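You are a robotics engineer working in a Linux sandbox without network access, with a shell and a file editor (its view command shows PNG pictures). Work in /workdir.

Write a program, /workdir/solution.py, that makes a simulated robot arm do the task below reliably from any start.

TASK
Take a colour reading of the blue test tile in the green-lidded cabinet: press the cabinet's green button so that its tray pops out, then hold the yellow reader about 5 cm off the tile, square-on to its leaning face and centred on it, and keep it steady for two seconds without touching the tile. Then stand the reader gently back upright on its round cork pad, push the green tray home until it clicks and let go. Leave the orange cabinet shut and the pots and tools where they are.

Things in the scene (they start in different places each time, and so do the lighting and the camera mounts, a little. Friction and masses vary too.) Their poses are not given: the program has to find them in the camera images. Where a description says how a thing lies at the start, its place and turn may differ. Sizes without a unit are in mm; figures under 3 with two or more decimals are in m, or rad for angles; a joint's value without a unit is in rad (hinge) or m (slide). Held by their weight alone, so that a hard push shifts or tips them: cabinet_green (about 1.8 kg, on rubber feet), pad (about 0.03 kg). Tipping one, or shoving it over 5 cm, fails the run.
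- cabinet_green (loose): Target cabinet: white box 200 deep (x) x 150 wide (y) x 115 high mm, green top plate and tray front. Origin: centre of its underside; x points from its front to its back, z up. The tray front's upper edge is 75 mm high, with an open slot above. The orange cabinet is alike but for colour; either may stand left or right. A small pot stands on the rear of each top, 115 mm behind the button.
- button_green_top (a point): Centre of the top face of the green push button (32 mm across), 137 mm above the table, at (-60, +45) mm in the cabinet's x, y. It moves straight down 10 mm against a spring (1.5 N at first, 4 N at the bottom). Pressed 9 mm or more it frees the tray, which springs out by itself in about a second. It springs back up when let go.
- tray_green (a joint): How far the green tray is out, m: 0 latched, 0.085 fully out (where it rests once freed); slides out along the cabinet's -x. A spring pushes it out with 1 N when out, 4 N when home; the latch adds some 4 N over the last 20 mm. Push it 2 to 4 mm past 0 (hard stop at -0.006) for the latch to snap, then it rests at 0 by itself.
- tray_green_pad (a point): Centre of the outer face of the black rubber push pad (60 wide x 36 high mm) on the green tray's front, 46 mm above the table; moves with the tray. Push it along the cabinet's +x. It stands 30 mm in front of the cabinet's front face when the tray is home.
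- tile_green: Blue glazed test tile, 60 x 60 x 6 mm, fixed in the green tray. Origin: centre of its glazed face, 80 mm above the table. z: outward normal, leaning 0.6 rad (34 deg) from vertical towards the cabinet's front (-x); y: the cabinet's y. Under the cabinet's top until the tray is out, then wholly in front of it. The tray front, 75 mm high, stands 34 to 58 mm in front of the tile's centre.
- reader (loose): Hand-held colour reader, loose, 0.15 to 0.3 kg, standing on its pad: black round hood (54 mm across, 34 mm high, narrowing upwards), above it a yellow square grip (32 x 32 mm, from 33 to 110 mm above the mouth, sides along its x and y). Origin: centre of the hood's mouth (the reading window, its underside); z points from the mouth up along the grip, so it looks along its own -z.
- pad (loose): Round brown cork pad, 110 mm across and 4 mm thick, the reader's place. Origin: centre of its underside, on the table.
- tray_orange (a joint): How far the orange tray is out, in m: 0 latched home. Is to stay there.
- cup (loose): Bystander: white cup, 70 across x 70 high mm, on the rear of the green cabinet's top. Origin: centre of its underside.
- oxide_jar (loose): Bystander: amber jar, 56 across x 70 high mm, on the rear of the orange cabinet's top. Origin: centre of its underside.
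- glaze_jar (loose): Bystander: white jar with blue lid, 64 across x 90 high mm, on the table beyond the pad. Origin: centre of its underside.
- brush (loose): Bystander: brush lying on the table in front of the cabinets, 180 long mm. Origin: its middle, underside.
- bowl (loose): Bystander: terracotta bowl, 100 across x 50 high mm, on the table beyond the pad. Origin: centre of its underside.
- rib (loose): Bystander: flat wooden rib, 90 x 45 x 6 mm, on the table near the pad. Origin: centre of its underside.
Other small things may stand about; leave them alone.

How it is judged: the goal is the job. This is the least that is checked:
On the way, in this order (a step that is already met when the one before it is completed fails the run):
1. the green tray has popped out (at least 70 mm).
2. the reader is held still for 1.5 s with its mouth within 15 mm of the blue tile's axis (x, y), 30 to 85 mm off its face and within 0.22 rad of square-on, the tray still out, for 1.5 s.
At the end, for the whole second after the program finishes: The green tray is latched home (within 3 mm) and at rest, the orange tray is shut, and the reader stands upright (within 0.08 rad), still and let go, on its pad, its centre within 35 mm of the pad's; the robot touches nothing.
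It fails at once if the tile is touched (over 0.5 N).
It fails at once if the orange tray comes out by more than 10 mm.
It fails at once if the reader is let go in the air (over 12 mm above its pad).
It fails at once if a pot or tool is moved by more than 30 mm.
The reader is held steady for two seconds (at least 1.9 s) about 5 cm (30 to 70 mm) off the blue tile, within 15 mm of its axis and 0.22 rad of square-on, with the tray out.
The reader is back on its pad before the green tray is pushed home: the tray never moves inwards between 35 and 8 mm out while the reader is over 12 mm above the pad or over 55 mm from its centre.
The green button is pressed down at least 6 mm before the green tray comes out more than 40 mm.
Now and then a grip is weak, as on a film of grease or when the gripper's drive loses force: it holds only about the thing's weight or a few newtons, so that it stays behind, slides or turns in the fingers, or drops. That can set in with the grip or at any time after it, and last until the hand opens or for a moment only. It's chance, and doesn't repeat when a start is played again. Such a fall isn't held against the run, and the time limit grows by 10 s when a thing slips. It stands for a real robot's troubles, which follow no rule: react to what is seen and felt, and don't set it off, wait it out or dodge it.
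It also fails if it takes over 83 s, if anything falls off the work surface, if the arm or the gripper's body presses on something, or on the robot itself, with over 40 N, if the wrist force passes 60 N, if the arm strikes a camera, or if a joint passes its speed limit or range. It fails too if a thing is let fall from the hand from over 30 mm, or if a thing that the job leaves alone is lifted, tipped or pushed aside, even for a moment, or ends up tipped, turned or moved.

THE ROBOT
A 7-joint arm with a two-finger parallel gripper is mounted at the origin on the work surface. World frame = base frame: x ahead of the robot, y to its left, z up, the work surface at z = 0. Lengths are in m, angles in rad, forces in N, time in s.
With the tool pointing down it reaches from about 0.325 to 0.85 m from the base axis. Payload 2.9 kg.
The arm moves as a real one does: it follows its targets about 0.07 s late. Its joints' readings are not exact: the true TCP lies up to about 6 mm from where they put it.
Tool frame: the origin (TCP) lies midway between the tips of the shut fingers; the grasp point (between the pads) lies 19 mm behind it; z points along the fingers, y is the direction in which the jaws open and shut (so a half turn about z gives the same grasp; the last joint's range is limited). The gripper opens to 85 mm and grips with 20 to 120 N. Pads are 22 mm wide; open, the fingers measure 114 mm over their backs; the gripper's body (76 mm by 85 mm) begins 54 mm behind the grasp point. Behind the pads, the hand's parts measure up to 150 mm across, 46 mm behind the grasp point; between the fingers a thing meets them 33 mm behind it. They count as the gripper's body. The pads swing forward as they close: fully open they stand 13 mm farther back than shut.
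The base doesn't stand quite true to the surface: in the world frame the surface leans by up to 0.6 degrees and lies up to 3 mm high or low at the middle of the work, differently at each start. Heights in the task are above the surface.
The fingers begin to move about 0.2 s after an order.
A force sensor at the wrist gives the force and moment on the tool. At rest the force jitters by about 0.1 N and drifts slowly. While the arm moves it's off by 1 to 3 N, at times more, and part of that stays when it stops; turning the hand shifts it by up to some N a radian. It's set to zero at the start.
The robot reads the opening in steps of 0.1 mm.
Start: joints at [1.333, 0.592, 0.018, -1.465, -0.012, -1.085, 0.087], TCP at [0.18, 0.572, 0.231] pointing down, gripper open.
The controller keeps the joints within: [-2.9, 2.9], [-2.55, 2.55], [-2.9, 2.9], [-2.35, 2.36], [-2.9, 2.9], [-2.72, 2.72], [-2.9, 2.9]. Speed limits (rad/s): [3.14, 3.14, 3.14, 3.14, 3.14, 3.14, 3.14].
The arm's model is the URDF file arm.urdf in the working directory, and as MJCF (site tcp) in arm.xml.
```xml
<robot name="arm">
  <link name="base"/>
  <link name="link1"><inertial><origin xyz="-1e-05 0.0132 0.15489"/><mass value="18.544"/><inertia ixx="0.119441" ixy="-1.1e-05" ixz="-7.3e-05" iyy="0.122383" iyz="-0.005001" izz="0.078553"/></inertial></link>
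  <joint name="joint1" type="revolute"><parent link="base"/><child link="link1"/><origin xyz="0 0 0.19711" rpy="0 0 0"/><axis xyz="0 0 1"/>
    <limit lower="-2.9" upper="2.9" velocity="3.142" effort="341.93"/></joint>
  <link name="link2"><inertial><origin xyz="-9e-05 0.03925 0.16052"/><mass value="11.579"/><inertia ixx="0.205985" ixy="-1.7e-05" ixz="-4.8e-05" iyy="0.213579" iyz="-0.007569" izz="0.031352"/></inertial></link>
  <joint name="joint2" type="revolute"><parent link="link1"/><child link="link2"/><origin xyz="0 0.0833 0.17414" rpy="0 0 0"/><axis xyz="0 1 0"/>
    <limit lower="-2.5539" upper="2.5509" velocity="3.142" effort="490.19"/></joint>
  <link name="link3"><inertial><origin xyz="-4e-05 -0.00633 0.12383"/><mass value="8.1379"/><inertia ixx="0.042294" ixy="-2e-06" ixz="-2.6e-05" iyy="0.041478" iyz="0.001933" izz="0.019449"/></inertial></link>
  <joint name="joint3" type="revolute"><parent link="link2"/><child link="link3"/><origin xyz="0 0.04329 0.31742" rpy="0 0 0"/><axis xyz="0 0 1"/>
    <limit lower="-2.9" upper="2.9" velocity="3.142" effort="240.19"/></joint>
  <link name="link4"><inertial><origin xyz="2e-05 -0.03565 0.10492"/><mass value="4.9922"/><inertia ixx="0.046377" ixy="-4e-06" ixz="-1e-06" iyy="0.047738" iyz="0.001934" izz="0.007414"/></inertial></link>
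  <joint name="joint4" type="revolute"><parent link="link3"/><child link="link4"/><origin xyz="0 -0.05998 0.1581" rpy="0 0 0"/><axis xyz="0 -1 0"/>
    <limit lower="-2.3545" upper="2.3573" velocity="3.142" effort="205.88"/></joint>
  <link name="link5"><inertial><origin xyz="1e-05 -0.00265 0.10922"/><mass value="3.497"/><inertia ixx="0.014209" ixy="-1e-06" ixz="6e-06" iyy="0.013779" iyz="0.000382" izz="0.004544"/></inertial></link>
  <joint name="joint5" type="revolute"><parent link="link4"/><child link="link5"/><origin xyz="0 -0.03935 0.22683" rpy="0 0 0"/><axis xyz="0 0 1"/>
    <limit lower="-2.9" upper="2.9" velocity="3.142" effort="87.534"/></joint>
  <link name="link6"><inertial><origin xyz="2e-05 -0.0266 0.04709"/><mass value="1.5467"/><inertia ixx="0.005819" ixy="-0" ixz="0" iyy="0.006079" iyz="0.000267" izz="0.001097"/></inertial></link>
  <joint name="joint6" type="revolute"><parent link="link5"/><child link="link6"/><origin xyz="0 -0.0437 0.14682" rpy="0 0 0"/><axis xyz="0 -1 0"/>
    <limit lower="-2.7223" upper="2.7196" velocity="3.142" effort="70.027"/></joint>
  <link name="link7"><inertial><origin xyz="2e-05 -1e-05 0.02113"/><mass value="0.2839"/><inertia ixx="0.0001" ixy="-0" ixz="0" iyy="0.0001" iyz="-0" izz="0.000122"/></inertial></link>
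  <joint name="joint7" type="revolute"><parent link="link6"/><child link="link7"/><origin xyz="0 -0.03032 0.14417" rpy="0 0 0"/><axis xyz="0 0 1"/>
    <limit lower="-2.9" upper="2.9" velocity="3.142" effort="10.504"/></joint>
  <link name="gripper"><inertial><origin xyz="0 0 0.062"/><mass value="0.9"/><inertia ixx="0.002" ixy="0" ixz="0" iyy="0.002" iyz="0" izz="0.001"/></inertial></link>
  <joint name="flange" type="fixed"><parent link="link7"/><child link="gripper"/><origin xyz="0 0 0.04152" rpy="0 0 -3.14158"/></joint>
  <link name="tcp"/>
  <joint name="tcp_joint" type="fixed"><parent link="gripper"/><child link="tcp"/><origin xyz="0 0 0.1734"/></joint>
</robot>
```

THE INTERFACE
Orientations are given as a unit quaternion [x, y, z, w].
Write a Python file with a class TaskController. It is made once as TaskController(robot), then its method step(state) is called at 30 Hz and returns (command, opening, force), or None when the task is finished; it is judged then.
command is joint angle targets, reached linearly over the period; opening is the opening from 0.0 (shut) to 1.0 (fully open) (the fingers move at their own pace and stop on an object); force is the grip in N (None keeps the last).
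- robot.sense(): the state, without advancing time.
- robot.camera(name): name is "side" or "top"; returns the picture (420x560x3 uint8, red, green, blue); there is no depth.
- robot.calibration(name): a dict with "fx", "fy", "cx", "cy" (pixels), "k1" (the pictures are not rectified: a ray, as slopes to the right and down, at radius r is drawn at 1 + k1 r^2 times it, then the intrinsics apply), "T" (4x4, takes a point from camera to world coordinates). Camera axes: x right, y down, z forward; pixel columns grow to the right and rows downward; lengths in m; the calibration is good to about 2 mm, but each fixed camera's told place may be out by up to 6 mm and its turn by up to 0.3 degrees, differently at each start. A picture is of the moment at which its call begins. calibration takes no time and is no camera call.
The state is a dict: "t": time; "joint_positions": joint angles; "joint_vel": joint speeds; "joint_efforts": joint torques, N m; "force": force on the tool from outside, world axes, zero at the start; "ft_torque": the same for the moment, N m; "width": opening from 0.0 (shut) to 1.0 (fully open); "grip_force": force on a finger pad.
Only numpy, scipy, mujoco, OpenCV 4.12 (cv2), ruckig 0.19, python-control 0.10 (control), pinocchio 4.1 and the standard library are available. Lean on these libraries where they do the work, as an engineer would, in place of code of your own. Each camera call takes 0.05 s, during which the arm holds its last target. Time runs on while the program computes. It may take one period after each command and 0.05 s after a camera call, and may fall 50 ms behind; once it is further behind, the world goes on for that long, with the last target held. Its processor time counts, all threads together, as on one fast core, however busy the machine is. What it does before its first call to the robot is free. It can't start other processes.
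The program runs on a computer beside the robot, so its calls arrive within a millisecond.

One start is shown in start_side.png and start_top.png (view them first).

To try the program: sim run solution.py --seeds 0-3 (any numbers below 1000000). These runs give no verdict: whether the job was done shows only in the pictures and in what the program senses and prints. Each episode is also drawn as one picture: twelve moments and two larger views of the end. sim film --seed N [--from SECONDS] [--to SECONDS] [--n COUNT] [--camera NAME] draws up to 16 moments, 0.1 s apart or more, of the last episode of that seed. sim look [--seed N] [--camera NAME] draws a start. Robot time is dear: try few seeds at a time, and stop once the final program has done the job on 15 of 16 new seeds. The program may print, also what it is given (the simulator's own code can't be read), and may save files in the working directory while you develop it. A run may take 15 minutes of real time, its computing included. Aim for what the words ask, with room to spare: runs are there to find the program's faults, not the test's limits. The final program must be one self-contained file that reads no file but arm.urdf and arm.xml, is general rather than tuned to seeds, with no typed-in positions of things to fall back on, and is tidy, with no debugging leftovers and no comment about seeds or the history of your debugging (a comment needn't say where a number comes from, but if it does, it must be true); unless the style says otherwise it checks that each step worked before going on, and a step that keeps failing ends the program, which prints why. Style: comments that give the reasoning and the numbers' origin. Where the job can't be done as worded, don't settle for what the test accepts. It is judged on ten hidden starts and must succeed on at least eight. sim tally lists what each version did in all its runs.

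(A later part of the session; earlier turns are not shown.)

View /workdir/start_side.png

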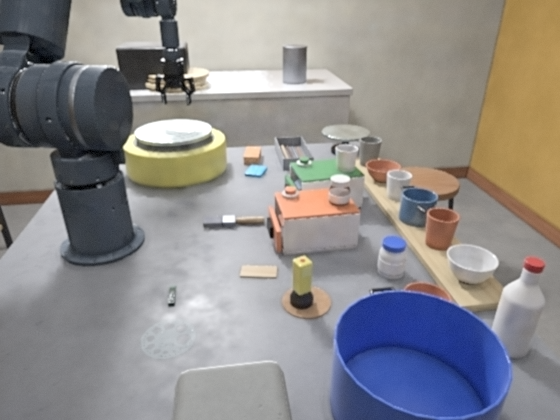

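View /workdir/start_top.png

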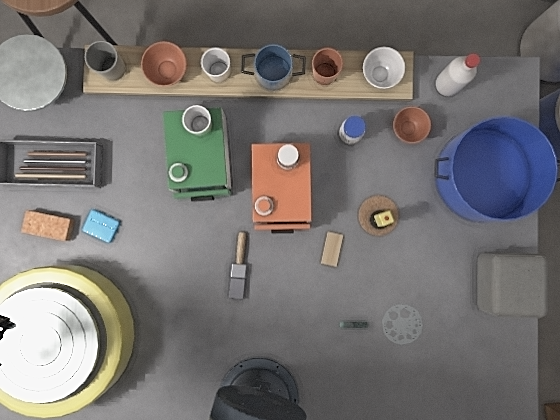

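```bash
cd /workdir && wc -l solution.py && sed -n 1,520p solution.py
```

```bash
cd /workdir && sed -n 521,1100p solution.py
```

```text
1104 solution.py
"""Take a colour reading of the blue tile in the green cabinet.

The steps: line both cameras up with the arm by showing them the fingertips, press the
button, pick the reader up, hold it off the tile, stand it on its pad, push the tray home.

Things are found by laying the outline of their known shape over a colour map of a picture
and moving it until it fits. The job is written as generators that yield once per control
period. Poses are 4x4 matrices; units are m, rad, N and s.
"""
from functools import cached_property
from itertools import islice, product

import cv2
import mujoco
import numpy as np
from scipy.interpolate import CubicSpline
from scipy.optimize import minimize
from scipy.spatial.transform import Rotation

PERIOD = 1 / 30

# Sizes from the task, in the cabinet's frame where they belong to it.
CABINET_HALF = (0.100, 0.075)
CABINET_TOP = 0.115
BUTTON = (-0.060, 0.045, 0.137)
BUTTON_STROKE = 0.010
POT_X, POT_TOP = 0.055, 0.185        # 115 mm behind the button, 70 mm high
TRAY_STROKE = 0.085
TRAY_OVERTRAVEL = 0.006              # from latched to the hard stop
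PUSH_PAD_X = -0.130 - TRAY_STROKE    # the push pad's face when the tray is out
PUSH_PAD_TOP = 0.064
TILE = (PUSH_PAD_X + 0.058, 0.0, 0.080)
TILE_LEAN = 0.6
STANDOFF = 0.050
PAD_RADIUS, PAD_TOP = 0.055, 0.004
GRIP_SIDE, GRIP_MIDDLE = 0.032, 0.072
JAW_SPAN = 0.085
FINGER_HALF_WIDTH = 0.011

# Gripped this far above its mouth, the reader's top corner is 27 mm behind the grasp point,
# short of the 33 mm at which it would meet the hand.
GRASP_HEIGHT = 0.088
GRASP_DEPTH = 0.017                  # grasp point to TCP: 19 mm shut, a little less on the grip
GRIP_FORCE = 70.0
OPEN, OPEN_NARROW = 0.85, 0.65       # 20 mm, or 11 mm, of room on either side of the reader's grip
TOUCH_SPEED = 0.012                  # meeting a hard stop at this speed overshoots by 5 to 10 N
HOVER = 0.08                         # this far above a grasp, the fingers are clear of the reader
CLEARANCE = 0.025                    # kept from things in passing; the arm strays by about 6 mm
# The side camera repeats the reader's place in the hand to about 1.5 mm at one spot, and to about
# 6 mm from one spot to another. More than this is a slip.
SLIP_IN_PLACE, SLIP_CARRIED = 0.005, 0.012
SEEN = -0.2                          # a reader in view matches by 0 to 0.5, a hidden one by under -0.3
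BUMP_FORCE = 20.0                    # well above the sensor's error in motion, half the 40 N limit


class Failure(Exception):
    """A step cannot be done; the message says why."""


class Slip(Exception):
    """The reader has moved in the fingers, or the grip has gone weak."""


class Lost(Exception):
    """The reader is not where it should be and has to be looked for."""


# ---------------------------------------------------------------- geometry

def shift(x=0.0, y=0.0, z=0.0):
    pose = np.eye(4)
    pose[:3, 3] = x, y, z
    return pose


def turn(x=0.0, y=0.0, z=0.0):
    """A pose that turns by the given rotation vector."""
    pose = np.eye(4)
    pose[:3, :3] = cv2.Rodrigues(np.array([x, y, z], float))[0]
    return pose


def placed(pose, points):
    return np.asarray(points) @ pose[:3, :3].T + pose[:3, 3]


def rotation_between(start, end):
    """The rotation vector, in world axes, that turns one pose into the other."""
    return Rotation.from_matrix(end[:3, :3] @ start[:3, :3].T).as_rotvec()


def tilt(pose):
    """The angle between a pose's z axis and the vertical."""
    return np.arccos(np.clip(pose[2, 2], -1, 1))


def box(half_x, half_y, low, high):
    return np.array(list(product((-half_x, half_x), (-half_y, half_y), (low, high))))


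def circle(radius, z):
    angles = np.linspace(0, 2 * np.pi, 20, endpoint=False)
    return np.c_[radius * np.cos(angles), radius * np.sin(angles), np.full(20, z)]


inv = np.linalg.inv
DOWN = turn(x=np.pi)                 # the hand pointing down, its jaws along y
GRIP_SHAPE = box(GRIP_SIDE / 2, GRIP_SIDE / 2, 0.033, 0.110)
HOOD_SHAPE = np.vstack([circle(0.027, 0), circle(0.027, 0.010), circle(0.021, 0.034)])
READER_SHAPE = np.vstack([GRIP_SHAPE, HOOD_SHAPE])
# The black parts of one shut finger, as measured in pictures: its back, and the link above it.
FINGER_SHAPES = (box(0.0065, 0.003, -0.044, -0.004) + (0, 0.010, 0),
                 np.array([(x, y, z) for x in (-0.0135, 0.0135) for y, z in
                           ((0.007, -0.0435), (0.028, -0.0435), (0.038, -0.055), (0.007, -0.055))]))

# Lying, the reader rests on the hood's rim and the grip's end, which slopes it by 0.1 rad.
LYING = shift(z=0.027) @ turn(y=-np.pi / 2 - 0.1)

# Spheres (x, y, z, radius) that stand for the hand and wrist, and for the reader, in planning.
# The reader's reach 30 mm past its mouth, as far as it can slide before it falls.
HAND_SPHERES = np.array(
    [(0, side * y, z, r) for side in (-1, 1)
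     for y, z, r in ((0.042, -0.022, 0.014), (0.054, -0.065, 0.022))]
    + [(0, 0, -0.012, 0.012)] + [(0, 0, z, 0.046) for z in (-0.11, -0.16, -0.22, -0.28)])
WRIST_SPHERES = np.array([(0, y, 0, 0.06) for y in (-0.03, 0.025, 0.08)])     # in link 6's frame
READER_SPHERES = np.array([(0, 0, z, r) for z, r in
                           ((0, 0.030), (0.025, 0.028), (0.060, 0.022), (0.095, 0.022))])


def grasp(angle):
    """The hand's pose in the reader's frame, leaning by the angle from the reader's axis."""
    return shift(z=GRASP_HEIGHT) @ turn(y=angle) @ DOWN @ shift(z=GRASP_DEPTH)


class Arm:
    """Kinematics. The spare seventh freedom is spent on keeping joint 3 at zero (elbow up)."""

    def __init__(self):
        self.model = mujoco.MjModel.from_xml_path("arm.xml")
        self.data = mujoco.MjData(self.model)
        self.limits = np.abs(self.model.jnt_range).min(axis=1) - 0.03

    def pose(self, joints):
        self.data.qpos[:] = joints
        mujoco.mj_kinematics(self.model, self.data)
        pose = shift(*self.data.site_xpos[0])
        pose[:3, :3] = self.data.site_xmat[0].reshape(3, 3)
        return pose

    def spheres(self, joints, hold):
        """Centres and radii of spheres covering the wrist, the hand and, if held, the reader."""
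        hand, link = self.pose(joints), self.data.body("link6")
        wrist = shift(*link.xpos)
        wrist[:3, :3] = link.xmat.reshape(3, 3)
        parts = [(wrist, WRIST_SPHERES), (hand, HAND_SPHERES)]
        if hold is not None:
            parts.append((hand @ hold, READER_SPHERES))
        return (np.vstack([placed(pose, spheres[:, :3]) for pose, spheres in parts]),
                np.hstack([spheres[:, 3] for _, spheres in parts]))

    def solve(self, goal, near=None):
        """Joint angles for a hand pose, or None if it is out of reach."""
        if near is None:
            bearing = np.arctan2(goal[1, 3], goal[0, 3])
            jaws = np.arctan2(goal[0, 1], -goal[1, 1])
            near = bearing, 0.5, 0, -1.7, 0, -0.94, bearing - jaws
        joints = np.array(near, float)
        jacobian = np.zeros((7, 7))
        jacobian[6, 2] = 1
        for _ in range(40):
            pose = self.pose(joints)
            error = np.r_[goal[:3, 3] - pose[:3, 3], rotation_between(pose, goal), -joints[2]]
            if np.abs(error).max() < 2e-5:
                joints = (joints + np.pi) % (2 * np.pi) - np.pi
                # Elbow and wrist stay bent one way, clear of their singularities at zero.
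                usable = np.all(np.abs(joints) < self.limits) and max(joints[3], joints[5]) < -0.12
                return joints if usable else None
            mujoco.mj_comPos(self.model, self.data)
            mujoco.mj_jacSite(self.model, self.data, jacobian[:3], jacobian[3:6], 0)
            step = np.linalg.solve(jacobian.T @ jacobian + 1e-5 * np.eye(7), jacobian.T @ error)
            joints += step * min(1, 0.4 / np.abs(step).max())
        return None


# ---------------------------------------------------------------- vision

def ramp(values, low, high):
    return np.clip((values - low) / (high - low), 0, 1).astype(np.float32)


class Camera:
    def __init__(self, calibration):
        self.focal = np.array([calibration["fx"], calibration["fy"]])
        self.centre = np.array([calibration["cx"], calibration["cy"]], float)
        self.k1 = calibration["k1"]
        pose = np.array(calibration["T"])
        self.axes, self.position = pose[:3, :3], pose[:3, 3]

    def project(self, points):
        local = (np.asarray(points) - self.position) @ self.axes
        slopes = local[..., :2] / local[..., 2:]
        stretch = 1 + self.k1 * (slopes ** 2).sum(axis=-1, keepdims=True)
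        return slopes * stretch * self.focal + self.centre

    def locate(self, pixels, height):
        """Where the rays through the pixels pass the given height."""
        slopes = drawn = (np.asarray(pixels, float) - self.centre) / self.focal
        for _ in range(3):
            slopes = drawn / (1 + self.k1 * (slopes ** 2).sum(axis=-1, keepdims=True))
        rays = np.concatenate([slopes, np.ones_like(slopes[..., :1])], axis=-1) @ self.axes.T
        return self.position + rays * (height - self.position[2]) / rays[..., 2:]


class Picture:
    """One camera picture, with maps of how strongly each pixel shows a colour (0 for grey)."""

    def __init__(self, camera, image):
        self.camera = camera
        # The grey table fills most of both views, so its median sets exposure and white balance.
        grey = np.median(image[200:400:4, 100:400:4].reshape(-1, 3), axis=0).astype(np.float32)
        smooth = cv2.GaussianBlur(image.astype(np.float32), (0, 0), 0.6)
        self.r, self.g, self.b = (channel / level for channel, level in zip(cv2.split(smooth), grey))

    def _share(self, excess):
        """A colour difference freed of shading; the 0.3 keeps noise in dark pixels down."""
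        return excess / (self.g + 0.3)

    @cached_property
    def light(self):
        return np.maximum(np.maximum(self.r, self.g), self.b)

    @cached_property
    def dark(self):
        """1 for black things, 0 for the table, even in shadow."""
        return 1 - ramp(self.light, 0.32, 0.66)

    @cached_property
    def green(self):
        return self._share(self.g - np.maximum(self.r, self.b))

    @cached_property
    def orange(self):
        return self._share(self.r - self.g)

    @cached_property
    def blue(self):
        return self._share(self.b - self.r)

    @cached_property
    def brown(self):
        return self._share(self.r - self.b)

    @cached_property
    def yellow(self):
        """Green over blue, less a penalty for leaning to red (cork, wood) or to green."""
        redness = self.r - self.g
        excess = self.g - self.b - np.maximum(0.6 * redness, -1.5 * redness)
        return self._share(excess) * (1 - self.dark)

    def erase(self, shape):
        """Wipe the reader's colours from within a shape's outline and just around it."""
        outline = cv2.convexHull(np.round(self.camera.project(shape)).astype(np.int32))
        for values, grey in (self.yellow, 0), (self.light, 1):
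            cv2.fillConvexPoly(values, outline, grey)
            cv2.polylines(values, [outline], True, grey, thickness=5)


class Patch:
    """An enlarged cut-out around a point, for scoring outlines to a fraction of a pixel."""

    ZOOM = 3

    def __init__(self, camera, point, radius):
        self.camera = camera
        self.size = 2 * int(radius * camera.focal[0] / np.linalg.norm(point - camera.position)) + 1
        self.middle = np.round(camera.project(point))

    def cut(self, values):
        crop = cv2.getRectSubPix(values, (self.size, self.size), tuple(self.middle))
        return cv2.resize(crop, None, fx=self.ZOOM, fy=self.ZOOM, interpolation=cv2.INTER_LINEAR)

    def pixels(self, points):
        return (self.camera.project(points) - self.middle + self.size / 2) * self.ZOOM - 0.5

    def mask(self, points):
        """The outline of a convex shape, filled."""
        corners = np.round(self.pixels(points) * 16).astype(np.int32)
        mask = np.zeros((self.size * self.ZOOM,) * 2, np.uint8)
        return cv2.fillConvexPoly(mask, cv2.convexHull(corners), 1, shift=4)

    def total(self, values, mask):
        """The sum of a cut-out's values under a mask, in the picture's own pixels."""
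        return cv2.mean(values, mask)[0] * cv2.countNonZero(mask) / self.ZOOM ** 2

    def contrast(self, values, shape, border):
        """The total within a shape, less that in the band between it and its border."""
        inside = self.mask(shape)
        band = (self.mask(border) > inside).view(np.uint8)
        return self.total(values, inside) - self.total(values, band)


def climb(score, start, steps):
    """The parameters near the start that score best, to a twentieth of the given steps."""
    start, steps = np.array(start, float), np.array(steps, float)
    simplex = np.vstack([np.zeros(len(start)), np.eye(len(start))])
    result = minimize(lambda u: -score(start + u * steps), simplex[0], method="Nelder-Mead",
                      options=dict(initial_simplex=simplex, xatol=0.05, fatol=0.5, maxfev=250))
    return start + result.x * steps


def fit_shape(picture, colour, shape, border, guess, may_turn=True, hidden=None):
    """Slide a shape over the table to cover a colour; returns its pose, or None if it is not there.

    The colour has to end within the larger `border` shape. Under `hidden` it counts neither way.
    """
    points = placed(guess, shape)
    middle = points.mean(axis=0)
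    patch = Patch(picture.camera, middle, np.linalg.norm(points - middle, axis=1).max() + 0.03)
    colour = patch.cut(colour)
    # The light changes a colour's strength, so the edge is put at half of what is found inside.
    level = max(np.median(colour[patch.mask(points) > 0]), 0.1)
    evidence = 2 * ramp(colour, 0, level) - 1
    if hidden is not None:
        evidence[patch.mask(hidden) > 0] = 0

    def pose(p):
        return shift(p[0], p[1]) @ guess @ turn(z=p[2] if may_turn else 0)

    def score(p):
        return patch.contrast(evidence, placed(pose(p), shape), placed(pose(p), border))

    steps = (0.005, 0.005, 0.08)[:3 if may_turn else 2]
    best = pose(climb(score, climb(score, np.zeros(len(steps)), steps), np.multiply(steps, 0.4)))
    # The table has a tint of its own, so the shape must stand out from what lies around it.
    inside = patch.mask(placed(best, shape)) > 0
    return best if np.median(colour[inside]) - np.median(colour[~inside]) > 0.08 else None


def within_reach(points):
    return (points[..., 0] > 0.1) & (np.hypot(points[..., 0], points[..., 1]) < 0.85)


def find_cabinet(top, colour, name):
    """Fit the coloured top plate. The fronts face the robot, which settles the half turn."""
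    density = cv2.blur(colour, (55, 75))    # the plate's size in the top picture
    pixels = np.mgrid[0:colour.shape[1]:3, 0:colour.shape[0]:3].reshape(2, -1).T
    points = top.camera.locate(pixels, CABINET_TOP)
    x, y, _ = points[np.argmax(density[pixels[:, 1], pixels[:, 0]] * within_reach(points))]
    plate = box(*CABINET_HALF, CABINET_TOP, CABINET_TOP)
    # No border at the front, where the tray shows the same colour beyond a dark slot.
    border = box(0.109, 0.085, CABINET_TOP, CABINET_TOP) + (0.009, 0, 0)
    pose = fit_shape(top, colour * (1 - top.dark), plate, border, shift(x + 0.02, y))
    if pose is None:
        raise Failure(f"the {name} cabinet is not in the top picture")
    return pose


def find_tall_things(top, known):
    """Other strongly coloured things, as (pose, radius, height).

    One picture gives no heights, so each is taken to be 1.5 times as tall as wide, up to 0.16 m;
    the tallest near the work, the bucket and the wheel, measure about 0.13 m.
    """
    strong = (top.blue > 0.25) | (top.orange > 0.27) | (top.yellow > 0.12)
    strong = cv2.morphologyEx(strong.astype(np.uint8), cv2.MORPH_OPEN, np.ones((11, 11)))
    things = []
    for outline in cv2.findContours(strong, cv2.RETR_EXTERNAL, cv2.CHAIN_APPROX_SIMPLE)[0]:
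        # The largest circle within the outline is not misled by a neighbour that merges with it.
        filled = cv2.fillConvexPoly(np.zeros_like(strong), cv2.convexHull(outline), 1)
        _, pixels, _, pixel = cv2.minMaxLoc(cv2.distanceTransform(filled, cv2.DIST_L2, 3))
        centre, edge = top.camera.locate([pixel, np.add(pixel, (pixels, 0))], 0.1)[:, :2]
        radius = np.linalg.norm(edge - centre) + 0.005
        if all(np.linalg.norm(pose[:2, 3] - centre) > size for pose, size in known):
            things.append((shift(*centre), radius, min(3 * radius, 0.16)))
    return things


def fingertip_offset(picture, empty, hand):
    """How many pixels the shut fingers lie from where the calibration puts them, or None.

    Their black parts have to darken the `empty` picture, and a band around them has not to.
    The pads are left out: they are light or dark as the glare has it.
    """
    patch = Patch(picture.camera, placed(hand, (0, 0, -0.03)), 0.10)
    shade = patch.cut(np.clip(1 - picture.light / (empty.light + 0.01), 0, 0.6))
    black = np.max([patch.mask(placed(hand, part * (1, side, 1)))
                    for part in FINGER_SHAPES for side in (-1, 1)], axis=0)
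    ignored = (patch.mask(placed(hand, box(FINGER_HALF_WIDTH, 0.007, -0.05, 0)))
               | patch.mask(placed(hand, box(0.0135, 0.06, -0.10, -0.058))))
    band = cv2.dilate(black, np.ones((5 * patch.ZOOM,) * 2)) > (black | ignored)
    template = (black / black.sum() - band / band.sum()).astype(np.float32)
    reach = 10 * patch.ZOOM                 # camera and arm errors add up to 21 mm, or 9 pixels
    response = cv2.matchTemplate(shade, template[reach:-reach, reach:-reach], cv2.TM_CCORR)
    _, best, _, where = cv2.minMaxLoc(response)
    return (np.array(where) - reach) / patch.ZOOM if best > 0.2 else None


class ReaderView:
    """Scores poses of the reader against one picture: yellow for the grip, dark for the hood."""

    def __init__(self, picture, point, radius, empty=None, hand=None):
        """`empty` shows the scene without the reader; `hand` is the pose of a hand that holds it."""
        self.patch = patch = Patch(picture.camera, point, radius)
        # Grip and hood each cover over 60 pixels, so the 60 most extreme show how yellow and how
        # black they are in this light. Glare can lift black to half the table's brightness.
        rank = 60 * patch.ZOOM ** 2
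        full = np.clip(np.sort(patch.cut(picture.yellow), axis=None)[-rank], 0.1, 0.25)
        black = np.clip(np.sort(patch.cut(picture.light), axis=None)[rank], 0.25, 0.5)

        def colours(source):
            return (ramp(patch.cut(source.yellow), 0.1 * full, 0.9 * full),
                    1 - ramp(patch.cut(source.light), black + 0.1, black + 0.42))

        yellow, dark = colours(picture)
        self.grip, self.hood = 2 * yellow - 1, 2 * dark - 1
        brightness = patch.cut(np.log(picture.g + 0.3))
        self.slopes = np.dstack(np.gradient(brightness)[::-1]) * patch.ZOOM
        if empty is not None:
            # A colour that was there anyway says nothing either way.
            was_yellow, was_dark = colours(empty)
            self.grip -= yellow * was_yellow
            self.hood -= dark * was_dark
        if hand is not None:
            # The black hand is no hood, and may hide the grip.
            fingers = patch.mask(placed(hand, box(0.016, 0.032, -0.05, 0.003)))
            covered = fingers | patch.mask(placed(hand, box(0.026, 0.07, -0.16, -0.04)))
            self.grip += covered * dark
            self.hood -= covered * dark
            self.slopes[covered > 0] = 0

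    def masks(self, pose):
        grip, hood = (self.patch.mask(placed(pose, shape)) for shape in (GRIP_SHAPE, HOOD_SHAPE))
        if (self.patch.camera.position - pose[:3, 3]) @ pose[:3, 2] > 0.033:
            return grip, (hood > grip).view(np.uint8)
        return (grip > hood).view(np.uint8), hood

    def score(self, pose):
        grip, hood = self.masks(pose)
        return self.patch.total(self.grip, grip) + self.patch.total(self.hood, hood)

    def sharpness(self, shape):
        """How well a shape's outline lies on steps in brightness, which are crisper than colour."""
        corners = cv2.convexHull(self.patch.pixels(shape).astype(np.float32))
        sides = np.roll(corners, -1, axis=0) - corners
        spots = corners + sides * np.linspace(0.1, 0.9, 8, dtype=np.float32)[:, None]
        slopes = cv2.remap(self.slopes, spots, None, cv2.INTER_LINEAR)
        across = np.abs(slopes[..., 0] * sides[..., 1] - slopes[..., 1] * sides[..., 0])
        return across.mean(axis=1).sum() / self.patch.ZOOM

    def fine_score(self, pose):
        edges = sum(self.sharpness(placed(pose, shape)) for shape in (GRIP_SHAPE, HOOD_SHAPE))
        return self.score(pose) + 12 * edges

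    def match(self, pose):
        """The score per pixel: 1 for a perfect fit, -1 if nothing of the reader is there."""
        area = sum(map(cv2.countNonZero, self.masks(pose))) / self.patch.ZOOM ** 2
        return self.score(pose) / max(area, 1)


def yellow_spots(top):
    """The centres of the few small patches that are yellowest in the top picture."""
    yellow = cv2.blur(top.yellow, (9, 9))
    # Yellow areas several times the reader's 150 to 400 pixels are something else.
    _, labels, stats, _ = cv2.connectedComponentsWithStats((yellow > 0.07).astype(np.uint8))
    yellow *= (stats[:, cv2.CC_STAT_AREA] < 1800)[labels] & (labels > 0)
    spots = []
    while yellow.max() > 0 and len(spots) < 3:
        row, column = np.unravel_index(yellow.argmax(), yellow.shape)
        corner = np.maximum((column - 28, row - 28), 0)
        near = yellow[corner[1]:row + 29, corner[0]:column + 29]
        centre = corner + np.argwhere(near > 0.6 * near.max()).mean(axis=0)[::-1]
        near[:] = 0
        if within_reach(top.camera.locate(centre, 0)):
            spots.append(centre)
    return spots


def refine_reader(views, guess, turns=(0,)):
    """Move a reader, and turn it about the vertical, to fit both views."""
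    middle = placed(guess, (0, 0, GRIP_MIDDLE))

    def pose(p):
        return shift(*(middle + p[:3])) @ turn(z=p[3]) @ shift(*-middle) @ guess

    def score(p):
        # Both cameras see x and may differ in it by a little (p[4]), which must not blur the turn.
        found = pose(p)
        penalty = (p[2] / 0.002) ** 2 + (p[4] / 0.002) ** 2
        return views[0].fine_score(found) + views[1].fine_score(shift(x=p[4]) @ found) - penalty

    steps = (0.003, 0.003, 0.002, 0.15, 0.002)
    return pose(max((climb(score, (0, 0, 0, a, 0), steps) for a in turns), key=score))


def find_reader(pictures, table, empties=(None, None)):
    """The pose of the reader, standing or lying, in a (top, side) pair of pictures."""
    standing = [shift(z=PAD_TOP) @ turn(z=a) for a in np.arange(4) * np.pi / 8]
    lying = [turn(z=a) @ LYING for a in np.arange(24) * np.pi / 12]
    camera, trials = pictures[0].camera, []
    for pixel in yellow_spots(pictures[0]):
        point = camera.locate(pixel, table + 0.04)
        views = [ReaderView(picture, point, 0.11, empty) for picture, empty in zip(pictures, empties)]
        for stances in standing, lying:
            middles = [placed(stance, (0, 0, GRIP_MIDDLE)) for stance in stances]
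            guesses = [shift(*(camera.locate(pixel, table + middle[2]) - middle)) @ stance
                       for stance, middle in zip(stances, middles)]
            guess = max(guesses, key=views[0].score)
            if views[0].match(guess) > -0.6:
                pose = refine_reader(views, guess)
                # The side view may be blocked, so it counts for little against a pose.
                trials.append((views[0].match(pose) + max(views[1].match(pose), SEEN), pose, views))
    if not trials:
        raise Failure("the reader is not in the top picture")
    _, found, views = max(trials, key=lambda trial: trial[0])
    if tilt(found) < 0.5:
        found = refine_reader(views, found, turns=(0, 0.4, 0.8, -0.4))
    if views[0].match(found) < SEEN:
        raise Failure("nothing in the pictures fits the reader standing or lying on the table")
    return found
```

```text

def find_hold(side, empty, hand, last):
    """The reader's pose in the hand, given the last known one; None if the reader is hidden.

    The jaws leave it three freedoms: two to slide, and one to swing about their axis.
    """
    view = ReaderView(side, placed(hand @ last, (0, 0, 0.04)), 0.10, empty, hand)
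    # A swing towards the camera hardly shows, and then takes more evidence to be believed.
    sight = hand[:3, 3] - side.camera.position
    doubt = 20 / max(abs(sight @ hand[:3, 1]) / np.linalg.norm(sight), 0.1) ** 3

    def hold(p):
        # The swing is reckoned about the mouth, which the hood shows best.
        return last @ shift(p[0], 0, p[1]) @ turn(y=p[2])

    def score(p):
        # The grip has to pass between the pads, and noise alone is not to move it.
        across = placed(inv(hold(p)), (0, 0, -GRASP_DEPTH))[0]
        change = 2000 * np.hypot(p[0], p[1]) + doubt * abs(p[2])
        return view.fine_score(hand @ hold(p)) - (across / 0.002) ** 2 - change

    pivot = placed(inv(last), (0, 0, -GRASP_DEPTH))
    swings = product(np.arange(-0.9, 0.91, 0.1), GRASP_HEIGHT + np.arange(-0.008, 0.033, 0.008))
    guesses = [(pivot[0] - arm * np.sin(a), pivot[2] - arm * np.cos(a), a) for a, arm in swings]
    steps = (0.003, 0.003, 0.05)
    starts = (0, 0, 0), max(guesses, key=score)
    best = hold(max((climb(score, start, steps) for start in starts), key=score))
    return best if view.match(hand @ best) > SEEN else None


def find_pad(top, guess, reader):
    pad = fit_shape(top, top.brown, circle(PAD_RADIUS, 0), circle(PAD_RADIUS + 0.008, 0), guess,
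                    may_turn=False, hidden=placed(reader, READER_SHAPE))
    if pad is None:
        raise Failure("the cork pad is not in the top picture")
    return pad


# ---------------------------------------------------------------- the job

class TaskController:
    def __init__(self, robot):
        cv2.setNumThreads(1)
        self.arm = Arm()
        self.robot = robot
        self.cameras = {name: Camera(robot.calibration(name)) for name in ("top", "side")}
        self.state = robot.sense()
        self.target = np.array(self.state["joint_positions"])
        self.lookout = self.target.copy()   # the start pose leaves both cameras a free view
        self.opening = 1.0
        self.hold = None                    # the reader's pose in the hand, while it is held
        self.read = False
        self.obstacles = []
        self.cabinet = self.tile = self.pad = None
        self.empty = None                   # (top, side) pictures without arm and reader
        self.job = self.run()

    def step(self, state):
        self.state = state
        try:
            next(self.job)
        except StopIteration:
            self.say("done")
            return None
        except Failure as reason:
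            self.say(f"giving up: {reason}")
            return None
        return self.target, self.opening, GRIP_FORCE

    def say(self, text):
        print(f"{self.state['t']:5.1f} s  {text}")

    def run(self):
        reader = yield from self.survey()
        yield from self.open_tray()
        for picture in self.empty:
            picture.erase(placed(reader, READER_SHAPE))
        yield from self.use_reader(reader)
        yield from self.close_tray()

    # ------------------------------------------------------------ sensing

    @property
    def hand(self):
        return self.arm.pose(self.state["joint_positions"])

    @property
    def goal(self):
        return self.arm.pose(self.target)

    def look(self, name):
        return Picture(self.cameras[name], self.robot.camera(name))

    def force_at_rest(self):
        """The sensor keeps part of its error after a move, so each touch gets its own zero."""
        samples = []
        for _ in range(4):
            yield
            samples.append(self.state["force"])
        return np.mean(samples, axis=0)

    # ------------------------------------------------------------ moving

    def wait(self, seconds):
        for _ in range(round(seconds / PERIOD)):
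            yield

    def settle(self):
        """Wait for the arm to come within a millimetre of its target and stop, 1 s at most."""
        for _ in range(30):
            yield
            error = np.linalg.norm(self.hand[:3, 3] - self.goal[:3, 3])
            if error < 0.001 and np.abs(self.state["joint_vel"]).max() < 0.015:
                return

    def follow(self, path, speed):
        """Run through joint waypoints on a minimum-jerk profile; stop on meeting something."""
        spline = CubicSpline(np.linspace(0, 1, len(path)), path)

        def sample(count):
            u = np.linspace(0, 1, count + 1)
            return spline(u ** 3 * (10 - 15 * u + 6 * u ** 2))

        # Stretch a trial run of one second until joints and TCP keep to their limits.
        joints = sample(30)
        points = np.array([self.arm.pose(q)[:3, 3] for q in joints])
        pace = 1.0 if self.hold is None else 0.7

        def peak(values, order, norm):
            return np.linalg.norm(np.diff(values, order, axis=0), norm, axis=1).max() * 30 ** order

        duration = max(0.4, peak(points, 1, 2) / speed, peak(joints, 1, np.inf) / (1.8 * pace),
                       np.sqrt(peak(points, 2, 2) / 2.5) / pace,
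                       np.sqrt(peak(joints, 2, np.inf) / 5.0) / pace)
        before = self.state["force"]
        for self.target in sample(int(duration / PERIOD) + 1)[1:]:
            yield
            self.check_held()
            force = np.linalg.norm(self.state["force"])
            if force > max(BUMP_FORCE, np.linalg.norm(before) + 10):
                self.target = np.array(self.state["joint_positions"])
                yield
                raise Failure("the hand ran into something")

    def straight(self, goal, speed=0.25):
        start, path = self.goal, [self.target]
        rotation = rotation_between(start, goal)
        for u in np.linspace(0, 1, 7)[1:]:
            pose = turn(*u * rotation) @ start
            pose[:3, 3] = (1 - u) * start[:3, 3] + u * goal[:3, 3]
            path.append(self.solve(pose, path[-1]))
        yield from self.follow(path, speed)

    def touch_down(self, depth, force=2.5):
        """Go down slowly, by the depth at most, until the force is felt; returns whether it was."""
        yield from self.settle()
        zero = yield from self.force_at_rest()
        start = self.goal
        for lowered in np.arange(0, depth, TOUCH_SPEED * PERIOD):
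            self.target = self.solve(shift(z=-lowered) @ start, self.target)
            yield
            self.check_held()
            if self.state["force"][2] - zero[2] > force:
                return True
        return False

    def solve(self, pose, near=None):
        joints = self.arm.solve(pose, near)
        if joints is None:
            raise Failure(f"the arm cannot reach {np.round(pose[:3, 3], 3)}")
        return joints

    def clearance(self, joints, hold, landed=False):
        """The least distance from the wrist, the hand and a held reader to the known things.

        When `landed`, the fingers and the reader (the small spheres) are meant to be at the table.
        """
        centres, radii = self.arm.spheres(joints, hold)
        least = (centres[:, 2] - radii)[radii > (0.04 if landed else 0)].min()
        for to_local, half, radius, height in self.obstacles:
            local = placed(to_local, centres)
            beside = np.linalg.norm(np.maximum(np.abs(local[:, :2]) - half, 0), axis=1) - radius
            above = local[:, 2] - height
            outside = np.hypot(np.maximum(beside, 0), np.maximum(above, 0))
            least = min(least, (outside + np.minimum(np.maximum(beside, above), 0) - radii).min())
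        return least

    def travel(self, end):
        """Swing to the given joint angles, bowing the path inwards or upwards to clear things.

        Inwards is tried first: a reader carried past the cabinets cannot fall on them.
        """
        u = np.linspace(0, 1, 21)[:, None]
        direct = (1 - u) * self.target + u * end
        middle = self.arm.pose(direct[10])
        inwards = -middle[:2, 3] / np.linalg.norm(middle[:2, 3])
        wanted = min(CLEARANCE, *(self.clearance(q, self.hold) - 0.003 for q in direct[::20]))
        options = []
        for rise, bow in product((0, 0.03, 0.07, 0.12, 0.18), (0, 0.06, 0.12)):
            via = self.arm.solve(shift(*bow * inwards, rise) @ middle, direct[10])
            if via is None:
                continue
            path = direct + (1 - (2 * u - 1) ** 4) * (via - direct[10])
            if np.all(np.abs(path) < self.arm.limits):
                options.append((min(self.clearance(q, self.hold) for q in path), path))
                if options[-1][0] >= wanted:
                    break
        room, path = max(options, key=lambda option: option[0], default=(-1, None))
        if room < wanted - 0.02:
            raise Failure("there is no free path")
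        yield from self.follow(path, 0.9 if self.hold is None else 0.38)

    def stand_back(self):
        """Go to the lookout and return a picture from each camera."""
        yield from self.travel(self.lookout)
        return self.look("top"), self.look("side")

    # ------------------------------------------------------------ the scene

    def survey(self):
        """Find the things in the arm's own coordinates; returns the reader's pose."""
        top, side = self.look("top"), self.look("side")
        self.map_cabinets(top)
        yield from self.line_up_cameras(top, side)
        orange = self.map_cabinets(top)
        reader = find_reader((top, side), table=0.0)
        self.pad = find_pad(top, shift(*reader[:3, 3]), reader)
        known = (self.cabinet, 0.125), (orange, 0.125), (self.pad, PAD_RADIUS)
        for pose, radius, height in find_tall_things(top, known):
            self.obstacles.append((inv(pose), (0, 0), radius, height))
        return reader

    def map_cabinets(self, top):
        """Start the list of obstacles, each a rounded box (frame, half sizes, radius, height)."""
        self.cabinet = find_cabinet(top, top.green, "green")
        orange = find_cabinet(top, top.orange, "orange")
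        self.obstacles = [(np.eye(4), (0, 0), 0.15, 0.5),       # the robot's own column
                          (inv(self.cabinet @ shift(x=-0.158)), (0.058, 0.075), 0, 0.097)]  # open tray
        for pose in self.cabinet, orange:
            self.obstacles += [(inv(pose @ shift(x=-0.015)), (0.115, 0.075), 0, CABINET_TOP),
                               (inv(pose @ shift(*BUTTON[:2])), (0, 0), 0.026, BUTTON[2]),
                               (inv(pose @ shift(x=POT_X)), (0, 0.025), 0.035, POT_TOP)]
        return orange

    def line_up_cameras(self, top, side):
        """Shift each camera's picture centre so that it sees the fingertips where the arm says.

        Camera and arm errors together can exceed the 15 mm allowed at the tile, so this is done
        close to it, with the hand leaning out of the top camera's way, against a light backdrop.
        """
        def darkness(point):
            return sum(Patch(picture.camera, point, 0.035).cut(picture.dark).mean()
                       for picture in (top, side))

        self.opening = 0.0
        leaning = turn(x=-0.7) @ turn(z=np.pi / 2) @ DOWN
        points = placed(self.cabinet, list(product((-0.15, -0.21), (-0.07, 0, 0.07, 0.14), (0.20, 0.24))))
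        spots = (self.arm.solve(shift(*point) @ leaning) for point in sorted(points, key=darkness))
        for joints in islice((joints for joints in spots if joints is not None), 3):
            yield from self.travel(joints)
            yield from self.settle()
            offsets = {name: fingertip_offset(self.look(name), empty, self.hand)
                       for name, empty in (("top", top), ("side", side))}
            if all(offset is not None for offset in offsets.values()):
                for name, offset in offsets.items():
                    self.cameras[name].centre += offset
                return
        raise Failure("the cameras cannot make out the fingertips")

    def find_tile(self, top):
        """The tile's pose if the tray is out, else None."""
        level = self.cabinet @ shift(*TILE)
        slab, border = (placed(turn(y=-TILE_LEAN), box(half, half, -0.006, 0)) for half in (0.03, 0.038))
        found = fit_shape(top, top.blue * (1 - top.dark), slab, border, level, may_turn=False)
        if found is None or np.linalg.norm(found[:3, 3] - level[:3, 3]) > 0.012:
            return None
        return found @ turn(y=-TILE_LEAN)

    # ------------------------------------------------------------ the tray

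    def open_tray(self):
        for _ in range(3):
            button = self.cabinet @ shift(*BUTTON) @ DOWN
            yield from self.travel(self.solve(shift(z=0.05) @ button))
            yield from self.straight(shift(z=0.012) @ button)
            # The spring gives 4 N at the most, so 7 N means that the button has bottomed.
            bottomed = yield from self.touch_down(0.036, force=7)
            yield from self.wait(0.3)
            if bottomed:
                # This touch also tells how high the table is in the arm's coordinates.
                self.cabinet[2, 3] = self.hand[2, 3] - (BUTTON[2] - BUTTON_STROKE)
            yield from self.straight(shift(z=0.07) @ button)
            self.empty = yield from self.stand_back()
            self.tile = self.find_tile(self.empty[0])
            if self.tile is not None:
                self.say("the tray is out")
                return
            self.say("the tray did not come out")
        raise Failure("pressing the button does not free the tray")

    def close_tray(self):
        self.opening = 0.0
        for _ in range(3):
            yield from self.push_tray()
            top, side = yield from self.stand_back()
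            if self.find_tile(top) is None:
                self.say("the tray is latched")
                if not self.stands_on_pad(find_reader((top, side), self.pad[2, 3] - PAD_TOP)):
                    raise Failure("the reader no longer stands on its pad")
                return
            self.say("the tray came out again")
        raise Failure("the tray does not latch")

    def pushing_pose(self, x, z, lean):
        """The hand with its shut fingers against a push pad whose face is at x in the cabinet.

        Leaning forward it touches with its tip; leaning back, at the pad's upper edge.
        """
        lead = FINGER_HALF_WIDTH * np.cos(lean) + max(0, -np.tan(lean)) * (PUSH_PAD_TOP - z)
        return self.cabinet @ shift(x - lead, 0, z) @ turn(y=-lean) @ DOWN

    def push_tray(self):
        """Push the tray to its hard stop, and no farther.

        The latch takes about as much force as it takes to slide the cabinet. The fingers therefore
        wipe down the rubber pad as they push: their friction presses the cabinet onto its feet.
        """
        high, low = 0.056, 0.045            # on the pad, which spans 28 to 64 mm
        stroke = TRAY_STROKE + TRAY_OVERTRAVEL
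        start_x = PUSH_PAD_X - 0.015

        def best_lean(x, z):
            # Leaning forward keeps the hand's body off the cabinet; the elbow may not allow it.
            for lean in np.arange(0.12, -0.41, -0.04):
                if self.arm.solve(self.pushing_pose(x - 0.004, z, lean)) is not None:
                    return lean
            raise Failure("the tray is too near the robot to be pushed")

        first, last = best_lean(start_x, high), best_lean(PUSH_PAD_X + 0.05, high)
        start = self.pushing_pose(start_x, high, first)
        yield from self.travel(self.solve(shift(z=0.11) @ start))
        yield from self.straight(start)
        yield from self.settle()
        zero = yield from self.force_at_rest()
        forward = self.cabinet[:3, 0]
        x, face = start_x, None
        while x < (PUSH_PAD_X if face is None else face) + stroke + 0.003:
            gone = x - PUSH_PAD_X
            x += PERIOD * np.interp(gone, (0.005, 0.015, 0.05, 0.07), (0.02, 0.04, 0.04, 0.015))
            lean = np.interp(gone, (0.005, 0.05), (first, last))
            z = np.interp(gone, (0.04, stroke), (high, low))
            self.target = self.solve(self.pushing_pose(x, z, lean), self.target)
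            yield
            # The finger pads feel the tray's 1 N spring clearly; the wrist sensor does not.
            if face is None and self.state["grip_force"] > 0.2:
                face = x - (self.goal[:3, 3] - self.hand[:3, 3]) @ forward
            if (zero - self.state["force"]) @ forward > 11:     # spring and latch give 8 N
                break
        yield from self.wait(0.3)
        yield from self.straight(self.pushing_pose(x - 0.025, z, last), 0.06)
        yield from self.straight(shift(z=0.15) @ self.goal)

    # ------------------------------------------------------------ the reader

    def use_reader(self, reader):
        """Take the reading and stand the reader on its pad, starting over after a slip or fall."""
        for _ in range(6):
            try:
                try:
                    for_reading = yield from self.pick_up(reader)
                    if for_reading and not self.read:
                        yield from self.take_reading()
                except Slip as reason:
                    self.say(f"{reason}: putting it down to grip it anew")
                reader = yield from self.put_down()
            except Lost as reason:
                self.say(reason)
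                reader = yield from self.search()
            if self.read and self.stands_on_pad(reader):
                self.say("the reader stands on its pad")
                return
        raise Failure("the reader keeps slipping")

    def stands_on_pad(self, reader):
        return tilt(reader) < 0.08 and np.linalg.norm(reader[:2, 3] - self.pad[:2, 3]) < 0.025

    def search(self):
        self.hold, self.opening = None, OPEN
        yield from self.straight(shift(z=max(0.01, 0.19 - self.goal[2, 3])) @ self.goal)
        pictures = yield from self.stand_back()
        table = (self.cabinet[2, 3] + self.pad[2, 3] - PAD_TOP) / 2
        reader = find_reader(pictures, table, self.empty)
        self.pad = find_pad(pictures[0], self.pad, reader)      # a fall may have nudged it
        return reader

    def awkwardness(self, hand, hold=None):
        """How ill a hand pose suits taking or leaving the reader; infinite if it is impossible."""
        low = self.arm.solve(hand)
        high = None if low is None else self.arm.solve(shift(z=HOVER + 0.02) @ hand, low)
        if high is None:
            return np.inf
        room = self.clearance(low, hold, landed=True)
        if room < -0.015:                   # the spheres and boxes are generous by about this much
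            return np.inf
        # Joints near their limits or straight leave no freedom for later corrections.
        joints = np.array([low, high])
        spare = min((self.arm.limits - np.abs(joints)).min(), -joints[:, (3, 5)].max())
        # The side camera looks along y. It sees how the reader sits in jaws that lie along y,
        # and nothing past a wrist that points that way.
        unseen = 0.5 * hand[0, 1] ** 2 + 3 * max(0, hand[1, 2] - 0.55)
        return max(0, 1 - room / CLEARANCE) + 2 * max(0, 0.4 - spare) + 0.05 * abs(low[6]) + unseen

    def best_setting(self, hold):
        """The least awkwardness, and its hand pose, for standing the reader on its pad."""
        hands = (self.pad @ turn(z=a) @ inv(hold) for a in np.arange(36) * np.pi / 18)
        return min(((self.awkwardness(hand, hold), hand) for hand in hands), key=lambda pair: pair[0])

    def reading_angle(self):
        """The angle at which to grip the reader for the reading.

        In line with the reader, the wrist would come nearer the shoulder at the tile than the elbow
        allows. The tile's own lean leaves the hand upright there; a near cabinet takes more.
        """
        for angle in TILE_LEAN + np.arange(5) * 0.1:
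            # 0.12 rad is spare for how the reader comes to sit in the fingers.
            hands = (self.tile @ shift(z=STANDOFF + back) @ grasp(angle - 0.12) for back in (0, 0.04))
            if all(self.arm.solve(hand) is not None for hand in hands):
                return angle
        raise Failure("the tile is out of reach")

    def choose_grasp(self, reader):
        """The hand's pose, the reader's pose in it, and whether that grip is the one for reading."""
        wanted = self.reading_angle()
        # A lying reader is best gripped from its top end: past square-on it cannot be stood up.
        angles = (wanted, 0.2) if tilt(reader) < 0.5 else (0.8, 1.1, 1.3, 1.45, 1.7, 1.9, 2.1, 2.3)
        options = []
        for quarter, angle, flip in product(range(4), angles, (0, np.pi)):
            faced = reader @ turn(z=quarter * np.pi / 2)
            hand = faced @ grasp(angle) @ turn(z=flip)
            if abs(hand[2, 1]) > 0.3 or hand[2, 2] > -0.5:
                continue
            # The fingertips' corners have to stay above the table.
            corner = hand[2, 3] - FINGER_HALF_WIDTH * abs(hand[2, 0])
            hand[2, 3] += max(0, self.cabinet[2, 3] + 0.007 - corner)
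            hold, for_reading = inv(hand) @ faced, angle == wanted and not flip
            cost = self.awkwardness(hand)
            if not for_reading:
                cost += 2 + 0.5 * abs(angle - wanted)
                if tilt(reader) > 0.5 and cost < np.inf:
                    cost += min(self.best_setting(hold)[0], 4)
            options.append((cost, hand, hold, for_reading))
        cost, *choice = min(options, key=lambda option: option[0])
        if cost == np.inf:
            raise Failure("the reader lies where the hand cannot take it")
        return choice

    def pick_up(self, reader):
        """Grip and lift the reader; returns whether this grip is the one for reading."""
        hand, hold, for_reading = self.choose_grasp(reader)
        standing = tilt(reader) < 0.5
        # A fallen reader may lie next to a tool: the fingers open less and feel their way down.
        self.opening = OPEN if standing else OPEN_NARROW
        yield from self.travel(self.solve(shift(z=HOVER) @ hand))
        yield from self.straight(shift(z=0 if standing else 0.012) @ hand, 0.15)
        if not standing and (yield from self.touch_down(0.012)):
            yield from self.straight(shift(z=0.004) @ self.goal)
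        yield from self.settle()
        self.opening = 0.0
        yield from self.wait(0.7)
        self.hold = inv(self.goal) @ hand @ hold
        if standing:
            # A short first lift shows a weak grip while the reader has nowhere to fall.
            self.measure_hold()
            yield from self.straight(shift(z=0.012) @ hand, 0.06)
            yield from self.settle()
            self.check_hold(SLIP_IN_PLACE, least_force=0.9 * GRIP_FORCE)
        yield from self.straight(shift(z=HOVER) @ hand)
        return for_reading

    def check_held(self):
        if self.hold is not None and self.state["width"] * JAW_SPAN < 0.75 * GRIP_SIDE:
            raise Lost("the reader is not in the fingers")

    def measure_hold(self):
        """Update the reader's pose in the hand from the side picture; returns its mouth's shift."""
        self.check_held()
        found = find_hold(self.look("side"), self.empty[1], self.hand, self.hold)
        if found is None:
            self.say("the reader is hidden from the side camera; going by where it last was")
            return 0.0
        moved = np.linalg.norm(found[:3, 3] - self.hold[:3, 3])
        self.hold = found
        return moved

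    def check_hold(self, allowed, least_force=GRIP_FORCE / 3):
        moved = self.measure_hold()
        if self.state["grip_force"] < least_force:
            raise Slip("the grip on the reader is weak")
        if moved > allowed:
            raise Slip(f"the reader has slipped by {moved * 1000:.0f} mm")

    def take_reading(self):
        aim = self.tile @ shift(z=STANDOFF)
        # The reader is checked 30 mm short of its aim, where one that has slid cannot touch the tile.
        yield from self.travel(self.solve(aim @ shift(z=0.03) @ inv(self.hold)))
        yield from self.settle()
        self.check_hold(SLIP_CARRIED)
        yield from self.straight(aim @ inv(self.hold), 0.08)
        yield from self.settle()
        try:
            yield from self.hold_steady(aim)
            self.read = True
            self.say("the reading is taken")
        except Slip:
            yield from self.straight(shift(z=0.04) @ self.goal)
            raise
        yield from self.straight(shift(z=0.03) @ self.goal)

    def hold_steady(self, aim):
        """Keep still for 2.5 s, watching: the extra half second covers the arm's last settling."""
        self.check_hold(SLIP_CARRIED)
        since, first = self.state["t"], self.hand @ self.hold
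        while self.state["t"] - since < 2.5:
            yield from self.wait(0.1)
            self.check_hold(SLIP_IN_PLACE)
            reader = self.hand @ self.hold
            error = inv(aim) @ reader
            if np.linalg.norm(reader[:3, 3] - first[:3, 3]) > SLIP_IN_PLACE:
                raise Slip("the reader creeps in the fingers")
            # The task's 15 mm and 0.22 rad, less what the measurement may be out by.
            if np.linalg.norm(error[:3, 3]) > 0.010 or tilt(error) > 0.17:
                raise Slip("the reader is off its aim")

    def let_go(self):
        self.hold, self.opening = None, OPEN
        yield from self.wait(0.6)
        yield from self.straight(shift(z=HOVER) @ self.goal)

    def put_down(self):
        """Stand the reader on its pad and let go; returns its pose."""
        reader = self.goal @ self.hold
        offset = reader[:3, 3] - self.pad[:3, 3]
        # A reader that has hardly left the pad goes straight back down.
        spot = shift(*reader[:2, 3], self.pad[2, 3])
        if np.linalg.norm(offset[:2]) > 0.03 or offset[2] > 0.03 or tilt(reader) > 0.5:
            spot = self.pad
            cost, hand = self.best_setting(self.hold)
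            if cost == np.inf:
                return (yield from self.lay_down())
            yield from self.travel(self.solve(shift(z=0.04) @ hand))
            yield from self.settle()
            self.measure_hold()

        for _ in range(3):
            reader = self.goal @ self.hold
            height = np.clip(reader[2, 3] - spot[2, 3], 0, 0.010)
            upright = turn(z=np.arctan2(-reader[0, 1], reader[1, 1]))
            yield from self.straight(spot @ shift(z=height) @ upright @ inv(self.hold), 0.1)
            yield from self.touch_down(height + 0.010)
            self.measure_hold()
            reader = self.hand @ self.hold
            if reader[2, 3] - spot[2, 3] < 0.006 and tilt(reader) < 0.2:
                break
            yield from self.straight(shift(z=0.01) @ self.goal, 0.1)
        else:
            raise Failure("the reader cannot be stood on its pad")

        yield from self.let_go()
        reader = shift(*reader[:2, 3], spot[2, 3]) @ upright
        if ReaderView(self.look("side"), placed(reader, (0, 0, 0.05)), 0.08).match(reader) < SEEN:
            raise Lost("the reader is not seen standing where it was left")
        return reader

    def lay_down(self):
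        """Lay a reader that cannot be stood up as it is held on its pad, turned for a better grip."""
        self.say("laying the reader down to grip it from its top end")
        lying = [self.pad @ turn(z=a) @ shift(x=0.04) @ LYING for a in np.arange(18) * np.pi / 9]
        reader = min(lying, key=lambda pose: self.awkwardness(pose @ inv(self.hold), self.hold)
                     + self.awkwardness(pose @ grasp(1.1)))
        yield from self.travel(self.solve(shift(z=0.04) @ reader @ inv(self.hold)))
```

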